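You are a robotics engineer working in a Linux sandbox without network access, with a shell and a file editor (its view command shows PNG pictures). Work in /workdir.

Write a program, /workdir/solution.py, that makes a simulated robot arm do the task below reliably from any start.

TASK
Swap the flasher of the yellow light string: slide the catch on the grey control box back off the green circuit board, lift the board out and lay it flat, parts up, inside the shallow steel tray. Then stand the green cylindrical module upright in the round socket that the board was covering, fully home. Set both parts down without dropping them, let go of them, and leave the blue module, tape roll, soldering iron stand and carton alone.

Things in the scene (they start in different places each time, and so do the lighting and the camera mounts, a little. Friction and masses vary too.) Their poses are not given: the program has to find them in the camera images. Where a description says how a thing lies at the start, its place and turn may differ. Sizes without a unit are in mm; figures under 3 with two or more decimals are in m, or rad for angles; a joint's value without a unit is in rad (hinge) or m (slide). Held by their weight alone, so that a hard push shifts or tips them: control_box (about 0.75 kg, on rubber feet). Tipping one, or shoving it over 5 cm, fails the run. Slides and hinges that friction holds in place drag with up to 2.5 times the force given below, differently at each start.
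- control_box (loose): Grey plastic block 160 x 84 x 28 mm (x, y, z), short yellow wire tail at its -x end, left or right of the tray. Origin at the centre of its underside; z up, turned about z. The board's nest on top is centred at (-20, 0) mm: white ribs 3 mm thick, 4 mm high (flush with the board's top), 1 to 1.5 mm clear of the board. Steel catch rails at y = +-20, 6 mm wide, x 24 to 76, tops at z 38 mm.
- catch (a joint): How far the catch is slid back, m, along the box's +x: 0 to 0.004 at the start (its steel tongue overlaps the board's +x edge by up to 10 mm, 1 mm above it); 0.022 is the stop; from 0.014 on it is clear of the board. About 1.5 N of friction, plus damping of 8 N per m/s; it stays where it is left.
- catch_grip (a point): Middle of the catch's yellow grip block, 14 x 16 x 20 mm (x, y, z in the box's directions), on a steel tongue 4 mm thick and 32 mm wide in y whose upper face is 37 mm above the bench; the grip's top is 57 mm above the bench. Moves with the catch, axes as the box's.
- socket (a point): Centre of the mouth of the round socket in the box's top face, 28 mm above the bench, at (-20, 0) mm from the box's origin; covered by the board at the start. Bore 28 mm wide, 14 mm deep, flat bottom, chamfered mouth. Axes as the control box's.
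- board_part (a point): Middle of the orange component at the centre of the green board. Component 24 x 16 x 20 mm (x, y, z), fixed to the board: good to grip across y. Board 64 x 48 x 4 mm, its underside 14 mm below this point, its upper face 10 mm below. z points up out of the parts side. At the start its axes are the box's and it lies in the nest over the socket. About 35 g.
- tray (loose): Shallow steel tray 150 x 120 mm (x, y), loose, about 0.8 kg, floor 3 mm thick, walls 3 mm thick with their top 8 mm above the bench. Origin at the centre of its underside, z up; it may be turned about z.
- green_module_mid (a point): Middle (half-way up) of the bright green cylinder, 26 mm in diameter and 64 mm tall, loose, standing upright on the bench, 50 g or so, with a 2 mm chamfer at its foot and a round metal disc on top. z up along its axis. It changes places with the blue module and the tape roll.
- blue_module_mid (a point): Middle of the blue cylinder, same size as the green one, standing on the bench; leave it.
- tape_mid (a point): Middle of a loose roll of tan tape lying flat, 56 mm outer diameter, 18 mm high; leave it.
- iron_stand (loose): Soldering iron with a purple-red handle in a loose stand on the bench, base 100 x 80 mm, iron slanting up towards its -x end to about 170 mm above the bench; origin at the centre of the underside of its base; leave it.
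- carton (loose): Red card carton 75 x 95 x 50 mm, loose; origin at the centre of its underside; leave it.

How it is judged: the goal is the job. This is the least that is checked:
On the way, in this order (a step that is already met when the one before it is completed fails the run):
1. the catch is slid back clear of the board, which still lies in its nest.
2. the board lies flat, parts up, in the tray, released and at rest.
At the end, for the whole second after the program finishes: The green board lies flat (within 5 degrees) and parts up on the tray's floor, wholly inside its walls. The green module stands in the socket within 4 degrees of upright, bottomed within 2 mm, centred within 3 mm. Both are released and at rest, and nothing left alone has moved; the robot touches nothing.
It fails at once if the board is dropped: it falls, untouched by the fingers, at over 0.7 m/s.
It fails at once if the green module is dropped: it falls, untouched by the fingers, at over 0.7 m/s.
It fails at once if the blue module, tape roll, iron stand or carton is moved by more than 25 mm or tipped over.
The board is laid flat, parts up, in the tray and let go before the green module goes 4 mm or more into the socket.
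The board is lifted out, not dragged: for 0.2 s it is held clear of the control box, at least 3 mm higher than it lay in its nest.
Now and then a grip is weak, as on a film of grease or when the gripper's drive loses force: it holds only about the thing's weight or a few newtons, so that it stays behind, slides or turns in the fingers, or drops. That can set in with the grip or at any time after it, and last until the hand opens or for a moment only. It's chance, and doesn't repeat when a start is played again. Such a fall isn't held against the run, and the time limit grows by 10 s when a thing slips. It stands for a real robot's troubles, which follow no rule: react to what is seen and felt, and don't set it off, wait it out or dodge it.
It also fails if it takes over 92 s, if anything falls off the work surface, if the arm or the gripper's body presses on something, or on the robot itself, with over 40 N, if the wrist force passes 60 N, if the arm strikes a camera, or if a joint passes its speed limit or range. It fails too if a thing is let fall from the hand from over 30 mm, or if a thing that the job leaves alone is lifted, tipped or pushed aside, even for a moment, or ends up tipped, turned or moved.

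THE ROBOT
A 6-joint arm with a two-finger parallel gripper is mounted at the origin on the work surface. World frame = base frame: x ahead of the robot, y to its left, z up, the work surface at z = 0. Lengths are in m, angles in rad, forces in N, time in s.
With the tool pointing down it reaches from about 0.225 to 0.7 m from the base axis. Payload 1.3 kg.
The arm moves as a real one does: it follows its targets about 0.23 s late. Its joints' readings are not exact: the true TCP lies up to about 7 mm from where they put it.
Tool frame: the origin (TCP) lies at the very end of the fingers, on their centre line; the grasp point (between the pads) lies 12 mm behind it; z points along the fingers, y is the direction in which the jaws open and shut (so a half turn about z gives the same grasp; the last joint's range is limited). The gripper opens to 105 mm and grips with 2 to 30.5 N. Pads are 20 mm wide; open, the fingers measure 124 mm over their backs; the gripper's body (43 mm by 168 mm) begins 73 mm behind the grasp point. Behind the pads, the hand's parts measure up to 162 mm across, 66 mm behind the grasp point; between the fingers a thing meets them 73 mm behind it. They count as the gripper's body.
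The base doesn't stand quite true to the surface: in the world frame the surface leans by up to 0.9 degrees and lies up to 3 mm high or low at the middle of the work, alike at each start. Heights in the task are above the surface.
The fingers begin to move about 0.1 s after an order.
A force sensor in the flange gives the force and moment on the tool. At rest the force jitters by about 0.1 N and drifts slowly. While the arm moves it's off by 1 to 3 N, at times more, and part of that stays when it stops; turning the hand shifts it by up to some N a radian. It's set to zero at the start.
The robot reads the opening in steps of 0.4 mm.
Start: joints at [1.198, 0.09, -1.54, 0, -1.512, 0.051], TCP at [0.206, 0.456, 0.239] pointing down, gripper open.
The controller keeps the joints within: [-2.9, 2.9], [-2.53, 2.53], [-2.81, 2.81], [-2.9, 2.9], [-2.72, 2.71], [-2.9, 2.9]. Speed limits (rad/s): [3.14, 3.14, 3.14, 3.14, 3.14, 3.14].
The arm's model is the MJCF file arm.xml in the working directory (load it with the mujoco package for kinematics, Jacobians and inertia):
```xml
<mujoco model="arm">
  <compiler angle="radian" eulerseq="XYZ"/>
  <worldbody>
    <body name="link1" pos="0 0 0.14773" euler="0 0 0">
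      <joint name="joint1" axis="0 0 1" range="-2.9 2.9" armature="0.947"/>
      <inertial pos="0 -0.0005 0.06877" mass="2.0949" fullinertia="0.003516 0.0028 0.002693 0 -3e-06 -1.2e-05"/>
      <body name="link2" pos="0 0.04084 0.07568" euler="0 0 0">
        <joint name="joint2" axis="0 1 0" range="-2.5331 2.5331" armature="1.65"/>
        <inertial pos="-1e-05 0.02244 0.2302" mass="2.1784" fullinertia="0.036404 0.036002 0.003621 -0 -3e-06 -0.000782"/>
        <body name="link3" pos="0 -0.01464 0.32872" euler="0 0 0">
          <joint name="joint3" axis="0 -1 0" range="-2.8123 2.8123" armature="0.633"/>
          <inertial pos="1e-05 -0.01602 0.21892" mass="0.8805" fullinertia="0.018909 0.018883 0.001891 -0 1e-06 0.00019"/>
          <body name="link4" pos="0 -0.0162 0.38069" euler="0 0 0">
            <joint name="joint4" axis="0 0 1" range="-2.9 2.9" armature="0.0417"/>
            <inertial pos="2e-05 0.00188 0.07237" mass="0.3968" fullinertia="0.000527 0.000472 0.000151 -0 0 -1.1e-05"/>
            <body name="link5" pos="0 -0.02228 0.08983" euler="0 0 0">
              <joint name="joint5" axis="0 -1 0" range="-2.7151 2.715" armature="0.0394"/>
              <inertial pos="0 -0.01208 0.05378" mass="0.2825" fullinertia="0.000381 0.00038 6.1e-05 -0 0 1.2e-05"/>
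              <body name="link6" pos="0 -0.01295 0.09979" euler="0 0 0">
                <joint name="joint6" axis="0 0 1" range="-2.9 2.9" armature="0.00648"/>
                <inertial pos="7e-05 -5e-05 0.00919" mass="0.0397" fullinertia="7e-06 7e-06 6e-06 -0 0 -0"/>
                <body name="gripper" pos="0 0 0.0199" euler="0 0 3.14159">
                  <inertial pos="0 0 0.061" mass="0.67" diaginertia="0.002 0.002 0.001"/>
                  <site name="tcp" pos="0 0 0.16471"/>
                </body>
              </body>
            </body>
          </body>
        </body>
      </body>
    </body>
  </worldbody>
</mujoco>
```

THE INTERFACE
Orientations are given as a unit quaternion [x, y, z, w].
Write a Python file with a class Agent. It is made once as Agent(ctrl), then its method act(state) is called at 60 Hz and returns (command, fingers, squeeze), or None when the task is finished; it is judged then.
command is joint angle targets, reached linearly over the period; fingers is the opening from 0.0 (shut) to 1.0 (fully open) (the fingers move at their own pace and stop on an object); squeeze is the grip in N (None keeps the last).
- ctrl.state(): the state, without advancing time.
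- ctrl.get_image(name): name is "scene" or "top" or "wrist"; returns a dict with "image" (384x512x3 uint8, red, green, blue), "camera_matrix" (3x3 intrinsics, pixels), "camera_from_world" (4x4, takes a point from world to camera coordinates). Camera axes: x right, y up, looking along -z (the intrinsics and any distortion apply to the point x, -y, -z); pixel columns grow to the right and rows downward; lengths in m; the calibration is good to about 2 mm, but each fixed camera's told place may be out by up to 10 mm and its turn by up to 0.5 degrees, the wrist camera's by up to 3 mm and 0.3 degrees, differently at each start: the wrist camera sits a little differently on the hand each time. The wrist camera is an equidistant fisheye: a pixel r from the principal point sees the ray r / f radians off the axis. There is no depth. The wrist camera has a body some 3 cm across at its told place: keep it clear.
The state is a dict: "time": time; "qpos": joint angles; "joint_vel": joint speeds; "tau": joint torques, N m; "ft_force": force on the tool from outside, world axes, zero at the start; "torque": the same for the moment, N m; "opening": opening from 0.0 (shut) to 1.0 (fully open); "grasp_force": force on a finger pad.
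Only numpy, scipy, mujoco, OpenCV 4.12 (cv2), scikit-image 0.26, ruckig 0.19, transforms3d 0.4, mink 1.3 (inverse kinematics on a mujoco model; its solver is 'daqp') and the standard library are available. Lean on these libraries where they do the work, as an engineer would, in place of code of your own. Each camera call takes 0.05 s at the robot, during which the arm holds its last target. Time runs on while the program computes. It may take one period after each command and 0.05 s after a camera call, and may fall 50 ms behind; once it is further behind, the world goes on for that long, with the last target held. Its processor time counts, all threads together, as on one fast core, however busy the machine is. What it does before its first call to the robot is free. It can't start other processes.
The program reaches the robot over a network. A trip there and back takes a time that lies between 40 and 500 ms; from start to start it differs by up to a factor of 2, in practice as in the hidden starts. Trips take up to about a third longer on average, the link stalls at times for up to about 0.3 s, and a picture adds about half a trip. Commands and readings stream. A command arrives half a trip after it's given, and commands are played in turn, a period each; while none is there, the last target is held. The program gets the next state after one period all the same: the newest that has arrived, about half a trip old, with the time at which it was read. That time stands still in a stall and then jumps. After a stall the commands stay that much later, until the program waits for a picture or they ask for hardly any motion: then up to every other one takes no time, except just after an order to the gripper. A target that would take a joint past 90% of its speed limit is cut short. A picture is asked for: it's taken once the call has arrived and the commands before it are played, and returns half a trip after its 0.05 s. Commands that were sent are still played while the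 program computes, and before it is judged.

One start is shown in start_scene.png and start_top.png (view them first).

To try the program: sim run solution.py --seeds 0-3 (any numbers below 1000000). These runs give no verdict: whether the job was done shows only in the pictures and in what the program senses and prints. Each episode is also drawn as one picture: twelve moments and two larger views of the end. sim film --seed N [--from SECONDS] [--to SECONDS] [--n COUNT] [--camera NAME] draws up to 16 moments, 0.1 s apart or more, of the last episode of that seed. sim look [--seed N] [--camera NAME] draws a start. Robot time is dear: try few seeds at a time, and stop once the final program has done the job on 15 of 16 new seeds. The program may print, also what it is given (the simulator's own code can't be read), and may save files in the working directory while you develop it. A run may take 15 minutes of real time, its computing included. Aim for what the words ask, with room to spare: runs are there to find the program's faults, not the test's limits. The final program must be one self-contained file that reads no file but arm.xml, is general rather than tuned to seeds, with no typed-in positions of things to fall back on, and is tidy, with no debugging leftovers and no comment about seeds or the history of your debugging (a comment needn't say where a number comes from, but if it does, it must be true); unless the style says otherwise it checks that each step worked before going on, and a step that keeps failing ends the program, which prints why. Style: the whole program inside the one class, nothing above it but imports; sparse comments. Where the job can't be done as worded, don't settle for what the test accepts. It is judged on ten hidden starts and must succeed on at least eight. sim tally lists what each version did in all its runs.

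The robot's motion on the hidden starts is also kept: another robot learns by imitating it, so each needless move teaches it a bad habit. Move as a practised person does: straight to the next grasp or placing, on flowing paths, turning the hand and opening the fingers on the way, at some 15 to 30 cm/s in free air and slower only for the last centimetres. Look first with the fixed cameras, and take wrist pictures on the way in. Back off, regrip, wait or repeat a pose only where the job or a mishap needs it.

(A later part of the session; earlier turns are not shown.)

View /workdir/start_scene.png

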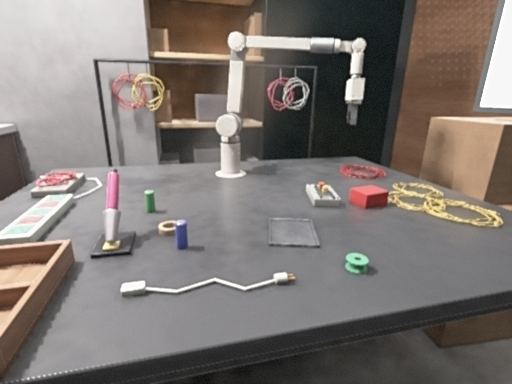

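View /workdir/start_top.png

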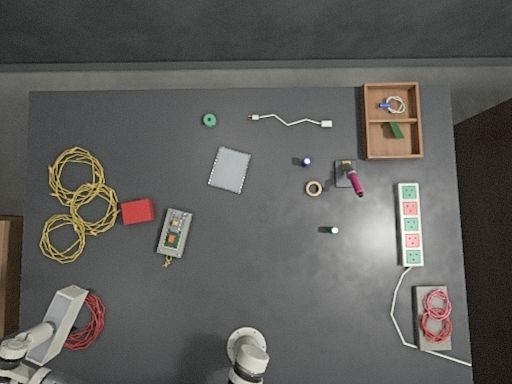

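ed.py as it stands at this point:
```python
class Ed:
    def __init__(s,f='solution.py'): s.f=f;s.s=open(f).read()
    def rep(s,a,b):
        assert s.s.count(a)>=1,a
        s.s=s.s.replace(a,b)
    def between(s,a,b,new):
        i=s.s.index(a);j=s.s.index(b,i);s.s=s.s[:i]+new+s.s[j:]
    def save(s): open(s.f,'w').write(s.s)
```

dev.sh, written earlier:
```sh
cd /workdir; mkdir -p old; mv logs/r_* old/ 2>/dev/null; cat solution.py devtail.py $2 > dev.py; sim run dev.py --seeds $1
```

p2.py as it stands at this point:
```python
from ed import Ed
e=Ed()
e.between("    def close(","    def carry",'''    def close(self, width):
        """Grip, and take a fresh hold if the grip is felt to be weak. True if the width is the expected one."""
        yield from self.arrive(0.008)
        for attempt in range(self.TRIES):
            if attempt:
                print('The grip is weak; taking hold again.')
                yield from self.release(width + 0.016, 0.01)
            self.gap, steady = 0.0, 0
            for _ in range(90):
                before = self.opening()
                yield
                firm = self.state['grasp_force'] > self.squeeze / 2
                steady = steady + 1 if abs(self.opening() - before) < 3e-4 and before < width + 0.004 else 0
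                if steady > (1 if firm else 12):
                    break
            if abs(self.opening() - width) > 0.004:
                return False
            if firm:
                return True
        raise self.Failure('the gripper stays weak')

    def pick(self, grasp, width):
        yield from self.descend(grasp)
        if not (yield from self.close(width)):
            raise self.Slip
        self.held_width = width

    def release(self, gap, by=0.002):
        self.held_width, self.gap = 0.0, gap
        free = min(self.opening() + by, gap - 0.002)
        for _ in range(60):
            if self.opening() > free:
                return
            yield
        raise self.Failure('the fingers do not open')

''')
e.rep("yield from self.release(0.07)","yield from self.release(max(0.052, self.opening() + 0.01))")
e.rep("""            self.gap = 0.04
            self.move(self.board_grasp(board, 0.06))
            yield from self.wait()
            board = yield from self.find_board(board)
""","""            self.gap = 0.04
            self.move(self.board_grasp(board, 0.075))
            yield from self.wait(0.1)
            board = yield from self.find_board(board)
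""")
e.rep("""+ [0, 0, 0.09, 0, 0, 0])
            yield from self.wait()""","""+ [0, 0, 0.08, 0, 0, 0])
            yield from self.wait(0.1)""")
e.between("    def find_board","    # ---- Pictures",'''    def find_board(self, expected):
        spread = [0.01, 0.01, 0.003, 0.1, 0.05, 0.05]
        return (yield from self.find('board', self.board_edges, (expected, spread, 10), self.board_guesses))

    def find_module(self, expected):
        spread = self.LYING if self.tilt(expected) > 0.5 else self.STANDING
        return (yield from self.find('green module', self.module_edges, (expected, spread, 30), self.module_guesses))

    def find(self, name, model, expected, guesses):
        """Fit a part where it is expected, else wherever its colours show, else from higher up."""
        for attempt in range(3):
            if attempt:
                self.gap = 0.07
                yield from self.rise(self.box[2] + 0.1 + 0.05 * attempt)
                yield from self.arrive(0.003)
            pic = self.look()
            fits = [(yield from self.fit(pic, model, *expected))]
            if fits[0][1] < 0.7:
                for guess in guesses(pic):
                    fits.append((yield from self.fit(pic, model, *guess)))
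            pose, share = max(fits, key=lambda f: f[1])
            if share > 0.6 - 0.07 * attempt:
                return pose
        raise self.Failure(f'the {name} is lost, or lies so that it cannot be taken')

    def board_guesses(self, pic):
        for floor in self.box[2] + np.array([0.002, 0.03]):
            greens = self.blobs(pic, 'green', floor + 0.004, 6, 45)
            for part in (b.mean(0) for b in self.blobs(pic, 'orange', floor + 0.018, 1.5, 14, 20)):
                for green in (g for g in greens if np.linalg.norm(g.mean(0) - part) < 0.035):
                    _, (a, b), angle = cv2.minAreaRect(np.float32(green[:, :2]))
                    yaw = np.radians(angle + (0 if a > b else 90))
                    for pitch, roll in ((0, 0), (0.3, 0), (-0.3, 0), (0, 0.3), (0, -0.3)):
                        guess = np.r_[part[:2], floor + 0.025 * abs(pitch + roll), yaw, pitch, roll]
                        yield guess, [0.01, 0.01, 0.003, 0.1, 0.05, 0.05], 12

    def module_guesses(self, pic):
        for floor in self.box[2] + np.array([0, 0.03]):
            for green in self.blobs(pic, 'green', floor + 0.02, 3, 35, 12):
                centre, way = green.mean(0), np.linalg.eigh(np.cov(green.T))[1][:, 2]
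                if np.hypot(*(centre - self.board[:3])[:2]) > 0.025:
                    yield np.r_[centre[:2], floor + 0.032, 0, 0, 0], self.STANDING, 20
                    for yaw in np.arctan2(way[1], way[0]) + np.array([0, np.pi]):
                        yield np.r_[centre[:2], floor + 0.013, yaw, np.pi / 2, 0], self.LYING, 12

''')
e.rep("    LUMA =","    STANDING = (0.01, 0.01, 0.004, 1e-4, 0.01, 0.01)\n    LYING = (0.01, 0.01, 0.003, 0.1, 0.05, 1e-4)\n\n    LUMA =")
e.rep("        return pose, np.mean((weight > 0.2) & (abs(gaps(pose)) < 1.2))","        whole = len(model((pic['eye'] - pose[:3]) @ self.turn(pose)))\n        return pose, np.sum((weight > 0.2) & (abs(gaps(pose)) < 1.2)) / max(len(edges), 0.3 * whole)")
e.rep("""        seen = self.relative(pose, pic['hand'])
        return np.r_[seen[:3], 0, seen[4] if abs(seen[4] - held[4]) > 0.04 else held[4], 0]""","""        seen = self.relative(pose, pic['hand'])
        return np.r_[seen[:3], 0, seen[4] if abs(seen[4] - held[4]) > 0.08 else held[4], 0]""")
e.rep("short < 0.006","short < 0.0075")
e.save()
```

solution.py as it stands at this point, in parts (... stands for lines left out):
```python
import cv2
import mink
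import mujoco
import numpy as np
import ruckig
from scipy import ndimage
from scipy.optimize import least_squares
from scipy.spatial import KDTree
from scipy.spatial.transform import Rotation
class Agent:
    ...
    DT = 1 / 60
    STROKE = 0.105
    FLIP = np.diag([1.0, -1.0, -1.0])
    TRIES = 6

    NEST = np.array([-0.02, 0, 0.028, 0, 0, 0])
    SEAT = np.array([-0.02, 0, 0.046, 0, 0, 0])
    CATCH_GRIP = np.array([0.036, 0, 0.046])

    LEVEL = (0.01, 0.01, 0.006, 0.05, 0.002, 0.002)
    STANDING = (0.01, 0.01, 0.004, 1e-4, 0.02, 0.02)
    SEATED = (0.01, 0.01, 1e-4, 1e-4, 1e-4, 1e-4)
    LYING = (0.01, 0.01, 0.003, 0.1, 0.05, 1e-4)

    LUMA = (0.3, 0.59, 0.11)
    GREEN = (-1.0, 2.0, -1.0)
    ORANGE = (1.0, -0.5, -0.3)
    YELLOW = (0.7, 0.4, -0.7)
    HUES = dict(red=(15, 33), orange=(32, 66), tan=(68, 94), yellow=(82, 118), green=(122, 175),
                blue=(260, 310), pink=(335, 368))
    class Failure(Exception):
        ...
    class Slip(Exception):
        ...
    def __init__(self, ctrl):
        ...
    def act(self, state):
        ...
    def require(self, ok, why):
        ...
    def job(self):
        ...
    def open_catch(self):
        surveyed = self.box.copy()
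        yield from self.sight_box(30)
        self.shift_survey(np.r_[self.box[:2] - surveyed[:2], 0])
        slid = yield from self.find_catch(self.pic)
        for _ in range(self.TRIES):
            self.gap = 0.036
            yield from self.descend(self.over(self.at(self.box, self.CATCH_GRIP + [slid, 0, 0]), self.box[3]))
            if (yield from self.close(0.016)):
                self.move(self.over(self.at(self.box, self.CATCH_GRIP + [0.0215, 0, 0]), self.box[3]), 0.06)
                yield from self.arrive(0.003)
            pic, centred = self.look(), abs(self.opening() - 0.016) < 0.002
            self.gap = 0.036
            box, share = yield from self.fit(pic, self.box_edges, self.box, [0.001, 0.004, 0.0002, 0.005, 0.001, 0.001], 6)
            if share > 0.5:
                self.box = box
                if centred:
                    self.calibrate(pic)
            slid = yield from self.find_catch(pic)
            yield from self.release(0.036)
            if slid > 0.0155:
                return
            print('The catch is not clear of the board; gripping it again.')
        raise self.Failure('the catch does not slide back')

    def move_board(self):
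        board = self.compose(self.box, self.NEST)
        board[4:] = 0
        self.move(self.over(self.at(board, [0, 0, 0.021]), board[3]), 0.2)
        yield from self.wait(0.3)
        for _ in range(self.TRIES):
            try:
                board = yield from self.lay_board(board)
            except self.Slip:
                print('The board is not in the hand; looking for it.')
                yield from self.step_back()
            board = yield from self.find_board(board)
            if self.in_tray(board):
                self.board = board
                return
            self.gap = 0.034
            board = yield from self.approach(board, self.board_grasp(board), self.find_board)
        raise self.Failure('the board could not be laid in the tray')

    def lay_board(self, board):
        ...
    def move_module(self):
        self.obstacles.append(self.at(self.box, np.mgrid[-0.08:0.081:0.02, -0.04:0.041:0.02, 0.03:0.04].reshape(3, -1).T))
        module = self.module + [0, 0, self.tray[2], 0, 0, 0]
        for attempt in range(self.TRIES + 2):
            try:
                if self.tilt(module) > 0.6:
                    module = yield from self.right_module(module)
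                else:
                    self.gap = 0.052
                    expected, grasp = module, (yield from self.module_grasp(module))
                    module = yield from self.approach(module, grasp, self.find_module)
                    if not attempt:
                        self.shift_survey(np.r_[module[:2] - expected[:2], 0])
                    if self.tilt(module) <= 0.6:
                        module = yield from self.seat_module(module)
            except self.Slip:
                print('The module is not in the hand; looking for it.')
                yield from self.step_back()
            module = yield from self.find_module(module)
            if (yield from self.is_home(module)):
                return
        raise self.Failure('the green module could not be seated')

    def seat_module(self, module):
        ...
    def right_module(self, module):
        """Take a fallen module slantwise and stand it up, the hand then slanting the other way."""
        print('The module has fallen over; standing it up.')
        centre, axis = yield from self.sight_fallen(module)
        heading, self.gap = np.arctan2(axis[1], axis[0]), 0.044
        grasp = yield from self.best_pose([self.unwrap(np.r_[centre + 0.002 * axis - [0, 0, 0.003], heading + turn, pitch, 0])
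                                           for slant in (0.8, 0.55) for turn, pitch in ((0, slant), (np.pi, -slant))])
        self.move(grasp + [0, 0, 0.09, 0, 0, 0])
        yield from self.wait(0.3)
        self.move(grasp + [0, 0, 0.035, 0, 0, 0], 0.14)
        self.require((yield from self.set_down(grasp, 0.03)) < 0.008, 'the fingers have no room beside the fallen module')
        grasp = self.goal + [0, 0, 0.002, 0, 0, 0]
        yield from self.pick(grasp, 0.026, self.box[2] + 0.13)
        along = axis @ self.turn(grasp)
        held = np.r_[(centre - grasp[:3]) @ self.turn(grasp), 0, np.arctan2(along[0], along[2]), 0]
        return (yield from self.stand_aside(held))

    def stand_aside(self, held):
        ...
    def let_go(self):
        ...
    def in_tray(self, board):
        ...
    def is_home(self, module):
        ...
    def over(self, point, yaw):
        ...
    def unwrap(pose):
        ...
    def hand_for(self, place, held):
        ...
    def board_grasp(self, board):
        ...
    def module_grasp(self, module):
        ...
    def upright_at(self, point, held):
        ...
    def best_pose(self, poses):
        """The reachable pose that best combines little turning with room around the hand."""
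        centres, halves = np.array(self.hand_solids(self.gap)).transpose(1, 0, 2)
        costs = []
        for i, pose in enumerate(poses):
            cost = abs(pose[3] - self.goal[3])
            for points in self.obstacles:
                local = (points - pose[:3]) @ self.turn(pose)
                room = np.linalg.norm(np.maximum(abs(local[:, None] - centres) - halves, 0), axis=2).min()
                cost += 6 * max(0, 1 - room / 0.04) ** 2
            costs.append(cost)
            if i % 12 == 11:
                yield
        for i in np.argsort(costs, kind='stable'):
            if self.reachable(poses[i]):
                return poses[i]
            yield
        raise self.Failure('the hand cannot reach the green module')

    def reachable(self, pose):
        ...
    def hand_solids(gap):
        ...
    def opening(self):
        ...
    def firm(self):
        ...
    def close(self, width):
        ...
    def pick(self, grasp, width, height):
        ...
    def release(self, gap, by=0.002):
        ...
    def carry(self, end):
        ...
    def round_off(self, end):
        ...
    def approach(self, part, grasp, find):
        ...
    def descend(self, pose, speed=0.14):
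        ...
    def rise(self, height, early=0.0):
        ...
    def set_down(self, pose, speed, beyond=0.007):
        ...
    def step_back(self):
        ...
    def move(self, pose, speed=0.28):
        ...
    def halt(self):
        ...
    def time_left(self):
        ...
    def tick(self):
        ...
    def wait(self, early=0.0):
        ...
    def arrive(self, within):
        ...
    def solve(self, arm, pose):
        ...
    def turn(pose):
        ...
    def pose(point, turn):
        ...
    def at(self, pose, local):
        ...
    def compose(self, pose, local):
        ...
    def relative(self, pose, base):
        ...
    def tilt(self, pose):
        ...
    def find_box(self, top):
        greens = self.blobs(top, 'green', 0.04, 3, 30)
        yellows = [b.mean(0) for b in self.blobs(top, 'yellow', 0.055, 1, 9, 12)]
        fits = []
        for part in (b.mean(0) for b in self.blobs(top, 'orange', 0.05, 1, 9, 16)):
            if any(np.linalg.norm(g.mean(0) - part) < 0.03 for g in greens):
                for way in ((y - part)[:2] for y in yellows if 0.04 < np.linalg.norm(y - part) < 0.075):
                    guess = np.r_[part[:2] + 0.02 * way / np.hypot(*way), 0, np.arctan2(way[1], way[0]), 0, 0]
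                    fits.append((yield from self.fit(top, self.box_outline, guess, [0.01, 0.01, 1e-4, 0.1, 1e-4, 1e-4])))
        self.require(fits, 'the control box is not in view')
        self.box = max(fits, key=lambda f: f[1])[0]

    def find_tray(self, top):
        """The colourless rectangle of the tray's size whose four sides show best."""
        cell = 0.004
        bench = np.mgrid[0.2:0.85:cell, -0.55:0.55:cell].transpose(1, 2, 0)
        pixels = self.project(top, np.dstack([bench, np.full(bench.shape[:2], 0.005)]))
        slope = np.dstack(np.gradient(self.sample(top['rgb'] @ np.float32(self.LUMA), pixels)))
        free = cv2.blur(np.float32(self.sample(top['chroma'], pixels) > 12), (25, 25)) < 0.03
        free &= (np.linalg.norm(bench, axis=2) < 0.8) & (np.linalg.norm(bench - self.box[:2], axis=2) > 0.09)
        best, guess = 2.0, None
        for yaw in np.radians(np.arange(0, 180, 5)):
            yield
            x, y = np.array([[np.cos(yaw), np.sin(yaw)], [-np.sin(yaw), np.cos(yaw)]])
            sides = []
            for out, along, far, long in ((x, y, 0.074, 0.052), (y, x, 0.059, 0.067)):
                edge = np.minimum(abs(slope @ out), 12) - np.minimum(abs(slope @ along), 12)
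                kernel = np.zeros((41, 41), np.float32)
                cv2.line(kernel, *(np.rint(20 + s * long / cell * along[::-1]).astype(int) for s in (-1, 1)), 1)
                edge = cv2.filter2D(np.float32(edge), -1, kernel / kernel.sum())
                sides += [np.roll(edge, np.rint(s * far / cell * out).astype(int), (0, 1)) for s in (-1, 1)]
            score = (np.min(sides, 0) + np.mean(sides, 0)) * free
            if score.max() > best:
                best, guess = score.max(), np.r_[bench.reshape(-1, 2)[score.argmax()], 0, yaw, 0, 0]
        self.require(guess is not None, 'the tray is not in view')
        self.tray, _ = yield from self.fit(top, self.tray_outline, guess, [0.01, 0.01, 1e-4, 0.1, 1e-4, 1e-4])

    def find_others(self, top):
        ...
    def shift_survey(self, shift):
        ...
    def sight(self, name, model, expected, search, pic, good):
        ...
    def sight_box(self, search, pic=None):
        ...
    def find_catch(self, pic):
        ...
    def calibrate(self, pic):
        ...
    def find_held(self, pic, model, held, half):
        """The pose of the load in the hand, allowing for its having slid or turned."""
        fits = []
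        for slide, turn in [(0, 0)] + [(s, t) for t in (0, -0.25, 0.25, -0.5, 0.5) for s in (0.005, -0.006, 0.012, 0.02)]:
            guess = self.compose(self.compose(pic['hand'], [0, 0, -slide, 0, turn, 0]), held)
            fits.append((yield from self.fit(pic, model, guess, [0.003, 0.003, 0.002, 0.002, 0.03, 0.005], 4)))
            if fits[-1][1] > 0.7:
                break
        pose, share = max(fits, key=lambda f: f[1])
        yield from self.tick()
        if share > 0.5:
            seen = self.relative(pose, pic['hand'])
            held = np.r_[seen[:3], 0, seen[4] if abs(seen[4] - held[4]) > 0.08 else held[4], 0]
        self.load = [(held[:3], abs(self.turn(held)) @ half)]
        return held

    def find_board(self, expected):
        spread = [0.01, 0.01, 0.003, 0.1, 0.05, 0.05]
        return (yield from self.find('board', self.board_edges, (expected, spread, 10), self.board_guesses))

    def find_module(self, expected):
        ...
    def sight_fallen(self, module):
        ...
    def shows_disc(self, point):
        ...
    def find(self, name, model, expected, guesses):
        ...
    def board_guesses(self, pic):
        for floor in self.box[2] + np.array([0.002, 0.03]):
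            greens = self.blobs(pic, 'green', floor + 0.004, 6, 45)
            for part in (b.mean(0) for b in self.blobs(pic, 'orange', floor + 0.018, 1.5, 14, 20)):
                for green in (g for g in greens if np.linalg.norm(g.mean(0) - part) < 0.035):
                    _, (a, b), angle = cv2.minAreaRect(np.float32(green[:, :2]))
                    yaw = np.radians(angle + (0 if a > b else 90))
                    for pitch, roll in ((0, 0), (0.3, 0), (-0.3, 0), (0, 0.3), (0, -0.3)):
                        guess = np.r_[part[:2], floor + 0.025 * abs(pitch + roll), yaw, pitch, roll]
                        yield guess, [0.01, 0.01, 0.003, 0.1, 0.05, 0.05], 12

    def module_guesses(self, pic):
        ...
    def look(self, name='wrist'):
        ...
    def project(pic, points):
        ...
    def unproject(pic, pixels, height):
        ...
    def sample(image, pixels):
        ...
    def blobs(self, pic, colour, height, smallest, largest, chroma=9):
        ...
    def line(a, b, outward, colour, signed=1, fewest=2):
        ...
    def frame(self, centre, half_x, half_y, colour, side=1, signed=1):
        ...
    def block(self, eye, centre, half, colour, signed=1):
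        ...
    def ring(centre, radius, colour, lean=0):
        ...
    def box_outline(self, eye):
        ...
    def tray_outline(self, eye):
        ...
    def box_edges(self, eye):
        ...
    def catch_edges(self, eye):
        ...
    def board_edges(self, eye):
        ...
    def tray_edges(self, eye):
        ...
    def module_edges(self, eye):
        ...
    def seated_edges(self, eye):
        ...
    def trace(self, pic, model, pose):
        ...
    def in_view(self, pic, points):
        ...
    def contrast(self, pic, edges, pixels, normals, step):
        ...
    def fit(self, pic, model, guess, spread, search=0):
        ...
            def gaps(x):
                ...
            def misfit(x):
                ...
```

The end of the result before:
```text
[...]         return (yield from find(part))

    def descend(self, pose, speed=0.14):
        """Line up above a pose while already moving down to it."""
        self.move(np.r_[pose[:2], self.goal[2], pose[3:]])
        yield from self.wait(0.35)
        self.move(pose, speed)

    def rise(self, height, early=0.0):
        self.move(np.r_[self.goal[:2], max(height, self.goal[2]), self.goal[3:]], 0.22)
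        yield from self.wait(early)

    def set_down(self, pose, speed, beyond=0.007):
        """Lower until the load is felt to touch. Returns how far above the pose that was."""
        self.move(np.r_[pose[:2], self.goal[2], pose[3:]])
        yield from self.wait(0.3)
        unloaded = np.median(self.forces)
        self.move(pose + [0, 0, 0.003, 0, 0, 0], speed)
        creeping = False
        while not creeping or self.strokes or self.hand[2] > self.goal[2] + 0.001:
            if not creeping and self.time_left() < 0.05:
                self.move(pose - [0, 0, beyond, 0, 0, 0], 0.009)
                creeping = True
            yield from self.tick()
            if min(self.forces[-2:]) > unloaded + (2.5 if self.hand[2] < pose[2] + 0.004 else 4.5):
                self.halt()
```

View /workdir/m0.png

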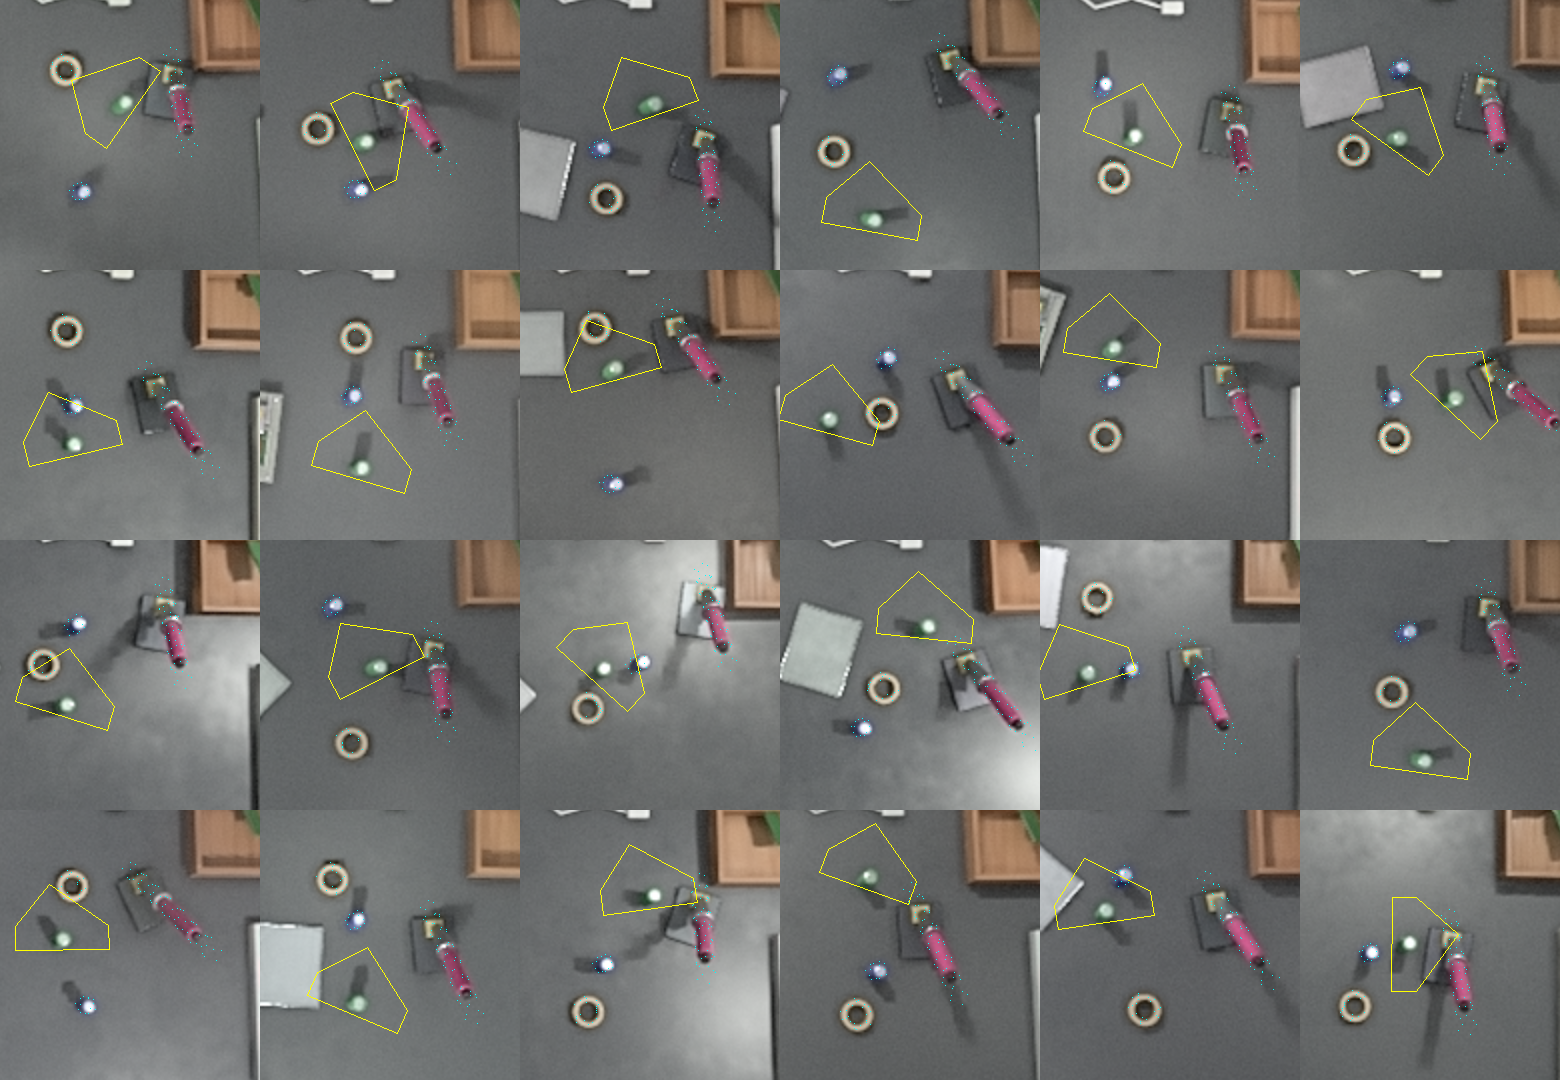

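```bash
cd /workdir; cat > p8.py <<'E'
from ed import Ed
e=Ed()
e.rep("1 - room / 0.04)","1 - room / min(0.04, 0.012 + 0.45 * points[:, 2].max()))")
e.rep("[0.036, 0, 0.046]","[0.036, 0, 0.047]");e.rep("[0, 0, 0.021]), board[3])","[0, 0, 0.023]), board[3])")
e.rep("    NEST =","    # In the box's frame: the board's underside, the seated module's middle, the TCP on the shut catch.\n    NEST =")
e.rep("    LEVEL =","    # How far a fit may stray from its guess, for each element of the pose.\n    LEVEL =")
e.rep("    LUMA =","    # RGB weights that bring out an edge, and Lab hue ranges in degrees.\n    LUMA =")
e.rep("        for attempt in range(self.TRIES + 2):","        for attempt in range(self.TRIES):")
e.rep("""        self.obstacles.append(self.at(self.box, np.mgrid[-0.08:0.081:0.02, -0.04:0.041:0.02, 0.03:0.04].reshape(3, -1).T))
""","""        box_top = [[x, y, 0.03] for x in np.linspace(-0.08, 0.08, 9) for y in np.linspace(-0.04, 0.04, 5)]
        self.obstacles.append(self.at(self.box, box_top))
""")
e.rep("""        grasp = yield from self.best_pose([self.unwrap(np.r_[centre + 0.002 * axis - [0, 0, 0.003], heading + turn, pitch, 0])
""","""        point = centre + 0.002 * axis - [0, 0, 0.003]
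        grasp = yield from self.best_pose([self.unwrap(np.r_[point, heading + turn, pitch, 0])
""")
e.rep("""        self.require((yield from self.set_down(grasp, 0.03)) < 0.008, 'the""","""        short = yield from self.set_down(grasp, 0.03)
        self.require(short < 0.008, 'the""")
e.rep("[0.001, 0.004, 0.0002, 0.005, 0.001, 0.001], 6)","self.SIDEWAYS, 6)")
e.rep("[0.01, 0.01, 1e-4, 0.1, 1e-4, 1e-4]","self.ON_BENCH");e.rep("[0.01, 0.01, 0.003, 0.1, 0.05, 0.05], 12","self.LOOSE, 12")
e.rep("        spread = [0.01, 0.01, 0.003, 0.1, 0.05, 0.05]\n","");e.rep("(expected, spread, 10)","(expected, self.LOOSE, 10)")
e.rep("[0.003, 0.003, 0.002, 0.002, 0.03, 0.005], 4","self.IN_HAND, 4")
e.rep("    STANDING =","""    ON_BENCH = (0.01, 0.01, 1e-4, 0.1, 1e-4, 1e-4)
    NUDGED = (0.001, 0.004, 0.0002, 0.005, 0.001, 0.001)
    IN_HAND = (0.003, 0.003, 0.002, 0.002, 0.03, 0.005)
    LOOSE = (0.01, 0.01, 0.003, 0.1, 0.05, 0.05)
    STANDING =""");e.rep("self.SIDEWAYS","self.NUDGED")
e.save()
E
python p8.py; awk 'length>120{print FILENAME":"NR": "$0}' solution.py; bash dev.sh 25-36 | grep -vE "drawn|printed|held|Done"
```

```text
solution.py:552:         self.obstacles = [b[::4] for b in self.blobs(top, 'red', 0.05, 50, 150, 20) + self.blobs(top, 'tan', 0.018, 10, 35)]
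solution.py:565:                 low, high = (self.unproject(top, self.project(top, centre + d), z) for d, z in ((down, 0.083), (-down, 0.148)))
solution.py:613:         for slide, turn in [(0, 0)] + [(s, t) for t in (0, -0.25, 0.25, -0.5, 0.5) for s in (0.005, -0.006, 0.012, 0.02)]:
seed 25: ran (20.68 s, 0.07 s of it while the program computed)
  peaks (forces smoothed over 0.04 s; joint_speed as a share of its limit): {'wrist_N': 9.41, 'joint_speed': 0.2}
    3.1 control box [ 0.5587  0.0319 -0.0048 -0.1042] [0.93]
    3.2 catch 3.5 box share 0.93 shift 0.0000
    5.1 catch 19.0 box share 0.75 shift -0.0023
    8.4 tray [ 0.4862  0.2956 -0.0035  2.1978] [1.0]
    9.8 set_down short -0.4 mm
    16.5 control box [ 0.5582  0.0316 -0.0049 -0.0929] [1.0]
    18.2 set_down short -0.8 mm
    19.3 control box [ 0.5583  0.0314 -0.0054 -0.0929] [0.98]
    home True [ 0.5375  0.0328  0.0384 -0.0996  0.038  -0.0143] [ 0.0014  0.0002 -0.      0.0929  0.0009 -0.0001] 0.88
    log 103303
seed 26: ran (20.93 s, 0.06 s of it while the program computed)
  peaks (forces smoothed over 0.04 s; joint_speed as a share of its limit): {'wrist_N': 11.61, 'joint_speed': 0.24}
    3.5 control box [ 0.4998 -0.1201 -0.0074  0.204 ] [0.93]
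    3.5 catch 3.0 box share 0.93 shift 0.0000
    5.5 catch 17.5 box share 0.79 shift -0.0013
    9.2 tray [ 0.648   0.1746 -0.0035  1.4438] [0.9]
    10.6 set_down short -1.0 mm
    16.9 control box [ 0.5    -0.1196 -0.0072  0.2017] [0.97]
    18.4 set_down short 1.5 mm
    19.5 control box [ 0.4998 -0.1202 -0.0053  0.2019] [0.99]
    home True [ 0.4798 -0.1241  0.0404  0.2034  0.0241  0.0002] [ 0.0005  0.0003  0.     -0.2019  0.0002 -0.0005] 0.79
    log 106705
seed 27: ran (21.87 s, 0.07 s of it while the program computed)
  peaks (forces smoothed over 0.04 s; joint_speed as a share of its limit): {'wrist_N': 9.85, 'joint_speed': 0.24}
    2.7 control box [ 0.5705  0.2582  0.001  -0.1538] [0.81]
    2.7 catch 2.5 box share 0.81 shift 0.0000
    4.7 catch 16.5 box share 0.77 shift 0.0021
    8.1 tray [ 0.6417  0.0583 -0.0065  2.7912] [1.0]
    9.2 set_down short 2.2 mm
    17.0 control box [ 0.5654  0.2597 -0.0033 -0.1528] [1.0]
    19.1 set_down short -1.6 mm
    20.5 control box [ 0.5654  0.2594 -0.0041 -0.1527] [0.96]
    home True [ 0.5446  0.2616  0.039   0.1939  0.028  -0.0185] [ 0.0009  0.0007 -0.      0.1527  0.0005 -0.0001] 0.84
    log 103658
seed 28: ran (20.01 s, 0.06 s of it while the program computed)
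  peaks (forces smoothed over 0.04 s; joint_speed as a share of its limit): {'wrist_N': 9.84, 'joint_speed': 0.29}
    2.8 control box [ 0.4967  0.1041 -0.0061 -0.4083] [0.93]
    2.8 catch 1.5 box share 0.93 shift 0.0000
    4.7 catch 19.0 box share 1.00 shift -0.0015
    7.9 tray [ 0.6065  0.2882 -0.0048  0.7562] [1.0]
    9.3 set_down short -0.4 mm
    15.9 control box [ 0.4959  0.1035 -0.0055 -0.4058] [1.0]
    17.5 set_down short -0.4 mm
    18.6 control box [ 0.496   0.1034 -0.006  -0.4037] [0.95]
    home True [ 0.4769  0.1112  0.0389 -0.4086  0.0326 -0.0182] [ 0.001   0.0004 -0.      0.4037  0.0006 -0.0001] 0.87
    log 101598
seed 29: ran (21.54 s, 0.06 s of it while the program computed)
  peaks (forces smoothed over 0.04 s; joint_speed as a share of its limit): {'wrist_N': 8.53, 'joint_speed': 0.33}
    3.5 control box [ 0.5568 -0.0809 -0.0046 -0.1986] [0.82]
    3.5 catch 0.0 box share 0.82 shift 0.0000
    5.5 catch 19.0 box share 0.98 shift -0.0002
    9.2 tray [ 0.6132  0.2179 -0.0029  0.8072] [0.95]
    10.5 set_down short -0.1 mm
    17.4 control box [ 0.5555 -0.0807 -0.0058 -0.1955] [0.98]
    19.0 set_down short 0.3 mm
    20.2 control box [ 0.5559 -0.0815 -0.0043 -0.1949] [0.97]
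    home True [ 0.5359 -0.0787  0.0397  0.8505  0.0297 -0.0043] [ 0.0004  0.0007 -0.      0.1949 -0.0004 -0.0007] 0.83
    log 128464
seed 30: ran (19.23 s, 0.06 s of it while the program computed)
  peaks (forces smoothed over 0.04 s; joint_speed as a share of its limit): {'wrist_N': 7.72, 'joint_speed': 0.2}
    3.1 control box [ 0.5652  0.0219 -0.0063  0.0941] [0.91]
    3.2 catch 0.5 box share 0.91 shift 0.0000
    5.1 catch 19.0 box share 0.98 shift -0.0005
    8.2 tray [ 0.5497  0.2076 -0.0059  2.545 ] [0.98]
    9.6 set_down short -0.5 mm
    15.2 control box [ 0.5635  0.0223 -0.007   0.0958] [0.95]
    16.8 set_down short 0.3 mm
    17.9 control box [ 0.5637  0.0217 -0.0058  0.0967] [0.97]
    home True [ 0.5429  0.0194  0.0379  0.0946  0.0268 -0.0044] [ 0.0009  0.0002 -0.     -0.0967  0.0005 -0.0003] 0.86
    log 126703
seed 31: ran (20.83 s, 0.06 s of it while the program computed)
  peaks (forces smoothed over 0.04 s; joint_speed as a share of its limit): {'wrist_N': 10.8, 'joint_speed': 0.18}
    2.8 control box [ 0.5061  0.178  -0.003  -0.017 ] [0.6, 0.91]
    2.8 catch 0.0 box share 0.91 shift 0.0000
    4.9 catch 19.0 box share 0.81 shift 0.0019
    8.3 tray [ 0.5634 -0.0873 -0.0066  0.4511] [0.76]
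    10.1 set_down short -1.0 mm
    16.8 control box [ 0.505   0.1776 -0.0036 -0.0263] [1.0]
    18.4 set_down short 0.3 mm
    19.5 control box [ 0.505   0.1776 -0.0039 -0.0267] [0.97]
    home True [ 0.4845  0.1783  0.0412 -0.5428  0.0269 -0.0127] [ 0.0008 -0.0001  0.      0.0267  0.      0.0002] 0.90
    log 124737
seed 32: ran (20.77 s, 0.06 s of it while the program computed)
  peaks (forces smoothed over 0.04 s; joint_speed as a share of its limit): {'wrist_N': 8.18, 'joint_speed': 0.2}
    2.5 control box [ 0.5057  0.2763 -0.0028 -0.3205] [0.9]
    2.5 catch 0.5 box share 0.90 shift 0.0000
    4.7 catch 19.0 box share 0.79 shift -0.0006
    7.9 tray [ 0.4508  0.0486 -0.0053  0.6213] [0.99]
    9.2 set_down short 0.5 mm
    16.8 control box [ 0.5054  0.2767 -0.0021 -0.3204] [0.98]
    18.2 set_down short 1.3 mm
    19.4 control box [ 0.5054  0.276  -0.0007 -0.3205] [0.96]
    home True [ 0.4853  0.2835  0.0439 -0.3222  0.0341 -0.0032] [0.0003 0.0011 0.     0.3205 0.0004 0.    ] 0.90
    log 133781
seed 33: ran (20.15 s, 0.05 s of it while the program computed)
  peaks (forces smoothed over 0.04 s; joint_speed as a share of its limit): {'wrist_N': 6.37, 'joint_speed': 0.23}
    2.8 control box [ 0.6115  0.2774 -0.0032 -0.2161] [0.79]
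    2.8 catch 0.5 box share 0.79 shift 0.0000
    4.7 catch 19.0 box share 0.95 shift -0.0002
    8.3 tray [ 0.6682 -0.0068 -0.0073  0.9053] [1.0]
    9.5 set_down short 1.3 mm
    15.9 control box [ 0.61    0.2775 -0.0032 -0.2133] [0.98]
    17.7 set_down short -0.9 mm
    18.8 control box [ 0.6102  0.2771 -0.0026 -0.2134] [0.96]
    home True [ 0.5897  0.2819  0.0407 -0.2164  0.021  -0.0047] [ 0.0009  0.0009 -0.      0.2134  0.0006  0.0002] 0.77
    log 148448
seed 34: ran (20.77 s, 0.06 s of it while the program computed)
  peaks (forces smoothed over 0.04 s; joint_speed as a share of its limit): {'wrist_N': 9.5, 'joint_speed': 0.2}
    3.0 control box [ 0.4721  0.0067 -0.0048  0.1493] [0.94]
    3.0 catch 1.5 box share 0.94 shift 0.0000
    5.0 catch 20.0 box share 0.72 shift -0.0016
    8.4 tray [ 0.4413  0.2947 -0.0031  0.6639] [1.0]
    9.7 set_down short -0.5 mm
    16.7 control box [ 0.4715  0.0061 -0.0051  0.1549] [0.98]
    18.3 set_down short 0.1 mm
    19.4 control box [ 0.4716  0.006  -0.0055  0.1551] [0.98]
    home True [ 0.4514  0.0019  0.0391  0.1512  0.0339 -0.0076] [ 0.0011 -0.0006 -0.     -0.1551  0.0002 -0.0002] 0.86
    log 146824
seed 35: ran (20.86 s, 0.06 s of it while the program computed)
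  peaks (forces smoothed over 0.04 s; joint_speed as a share of its limit): {'wrist_N': 24.74, 'joint_speed': 0.22}
    3.0 control box [ 0.6036  0.1338 -0.0056  0.4134] [0.85]
    3.0 catch 0.0 box share 0.85 shift 0.0000
    5.0 catch 19.0 box share 0.88 shift 0.0000
    The grip is weak; taking hold again.
    9.0 tray [ 0.5123 -0.0994 -0.0094  0.2679] [0.71]
    10.3 set_down short 0.6 mm
    16.8 control box [ 0.5998  0.1325 -0.007   0.418 ] [0.97]
    18.4 set_down short 0.2 mm
    19.5 control box [ 0.6001  0.1325 -0.007   0.4183] [0.99]
    home True [ 0.5814  0.1236  0.0377  0.4162  0.0185 -0.0071] [ 0.0005 -0.0001 -0.     -0.4183  0.      0.    ] 0.85
    log 150962
seed 36: ran (21.9 s, 0.07 s of it while the program computed)
  peaks (forces smoothed over 0.04 s; joint_speed as a share of its limit): {'wrist_N': 9.39, 'joint_speed': 0.25}
    3.4 control box [ 0.4577 -0.1031 -0.0083 -0.0731] [0.94]
    3.4 catch 2.5 box share 0.94 shift 0.0000
    5.5 catch 20.0 box share 0.84 shift 0.0005
    9.5 tray [ 0.5859  0.3204 -0.0049  0.6447] [1.0]
    10.9 set_down short -0.4 mm
    17.7 control box [ 0.4575 -0.1023 -0.0082 -0.0759] [1.0]
    19.4 set_down short -0.6 mm
    20.5 control box [ 0.4575 -0.1025 -0.0086 -0.0748] [1.0]
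    home True [ 0.4364 -0.1017  0.0345 -0.0735  0.037  -0.0024] [ 0.0014 -0.0003 -0.      0.0748  0.0007 -0.0001] 0.85
    log 154056
12 run
```

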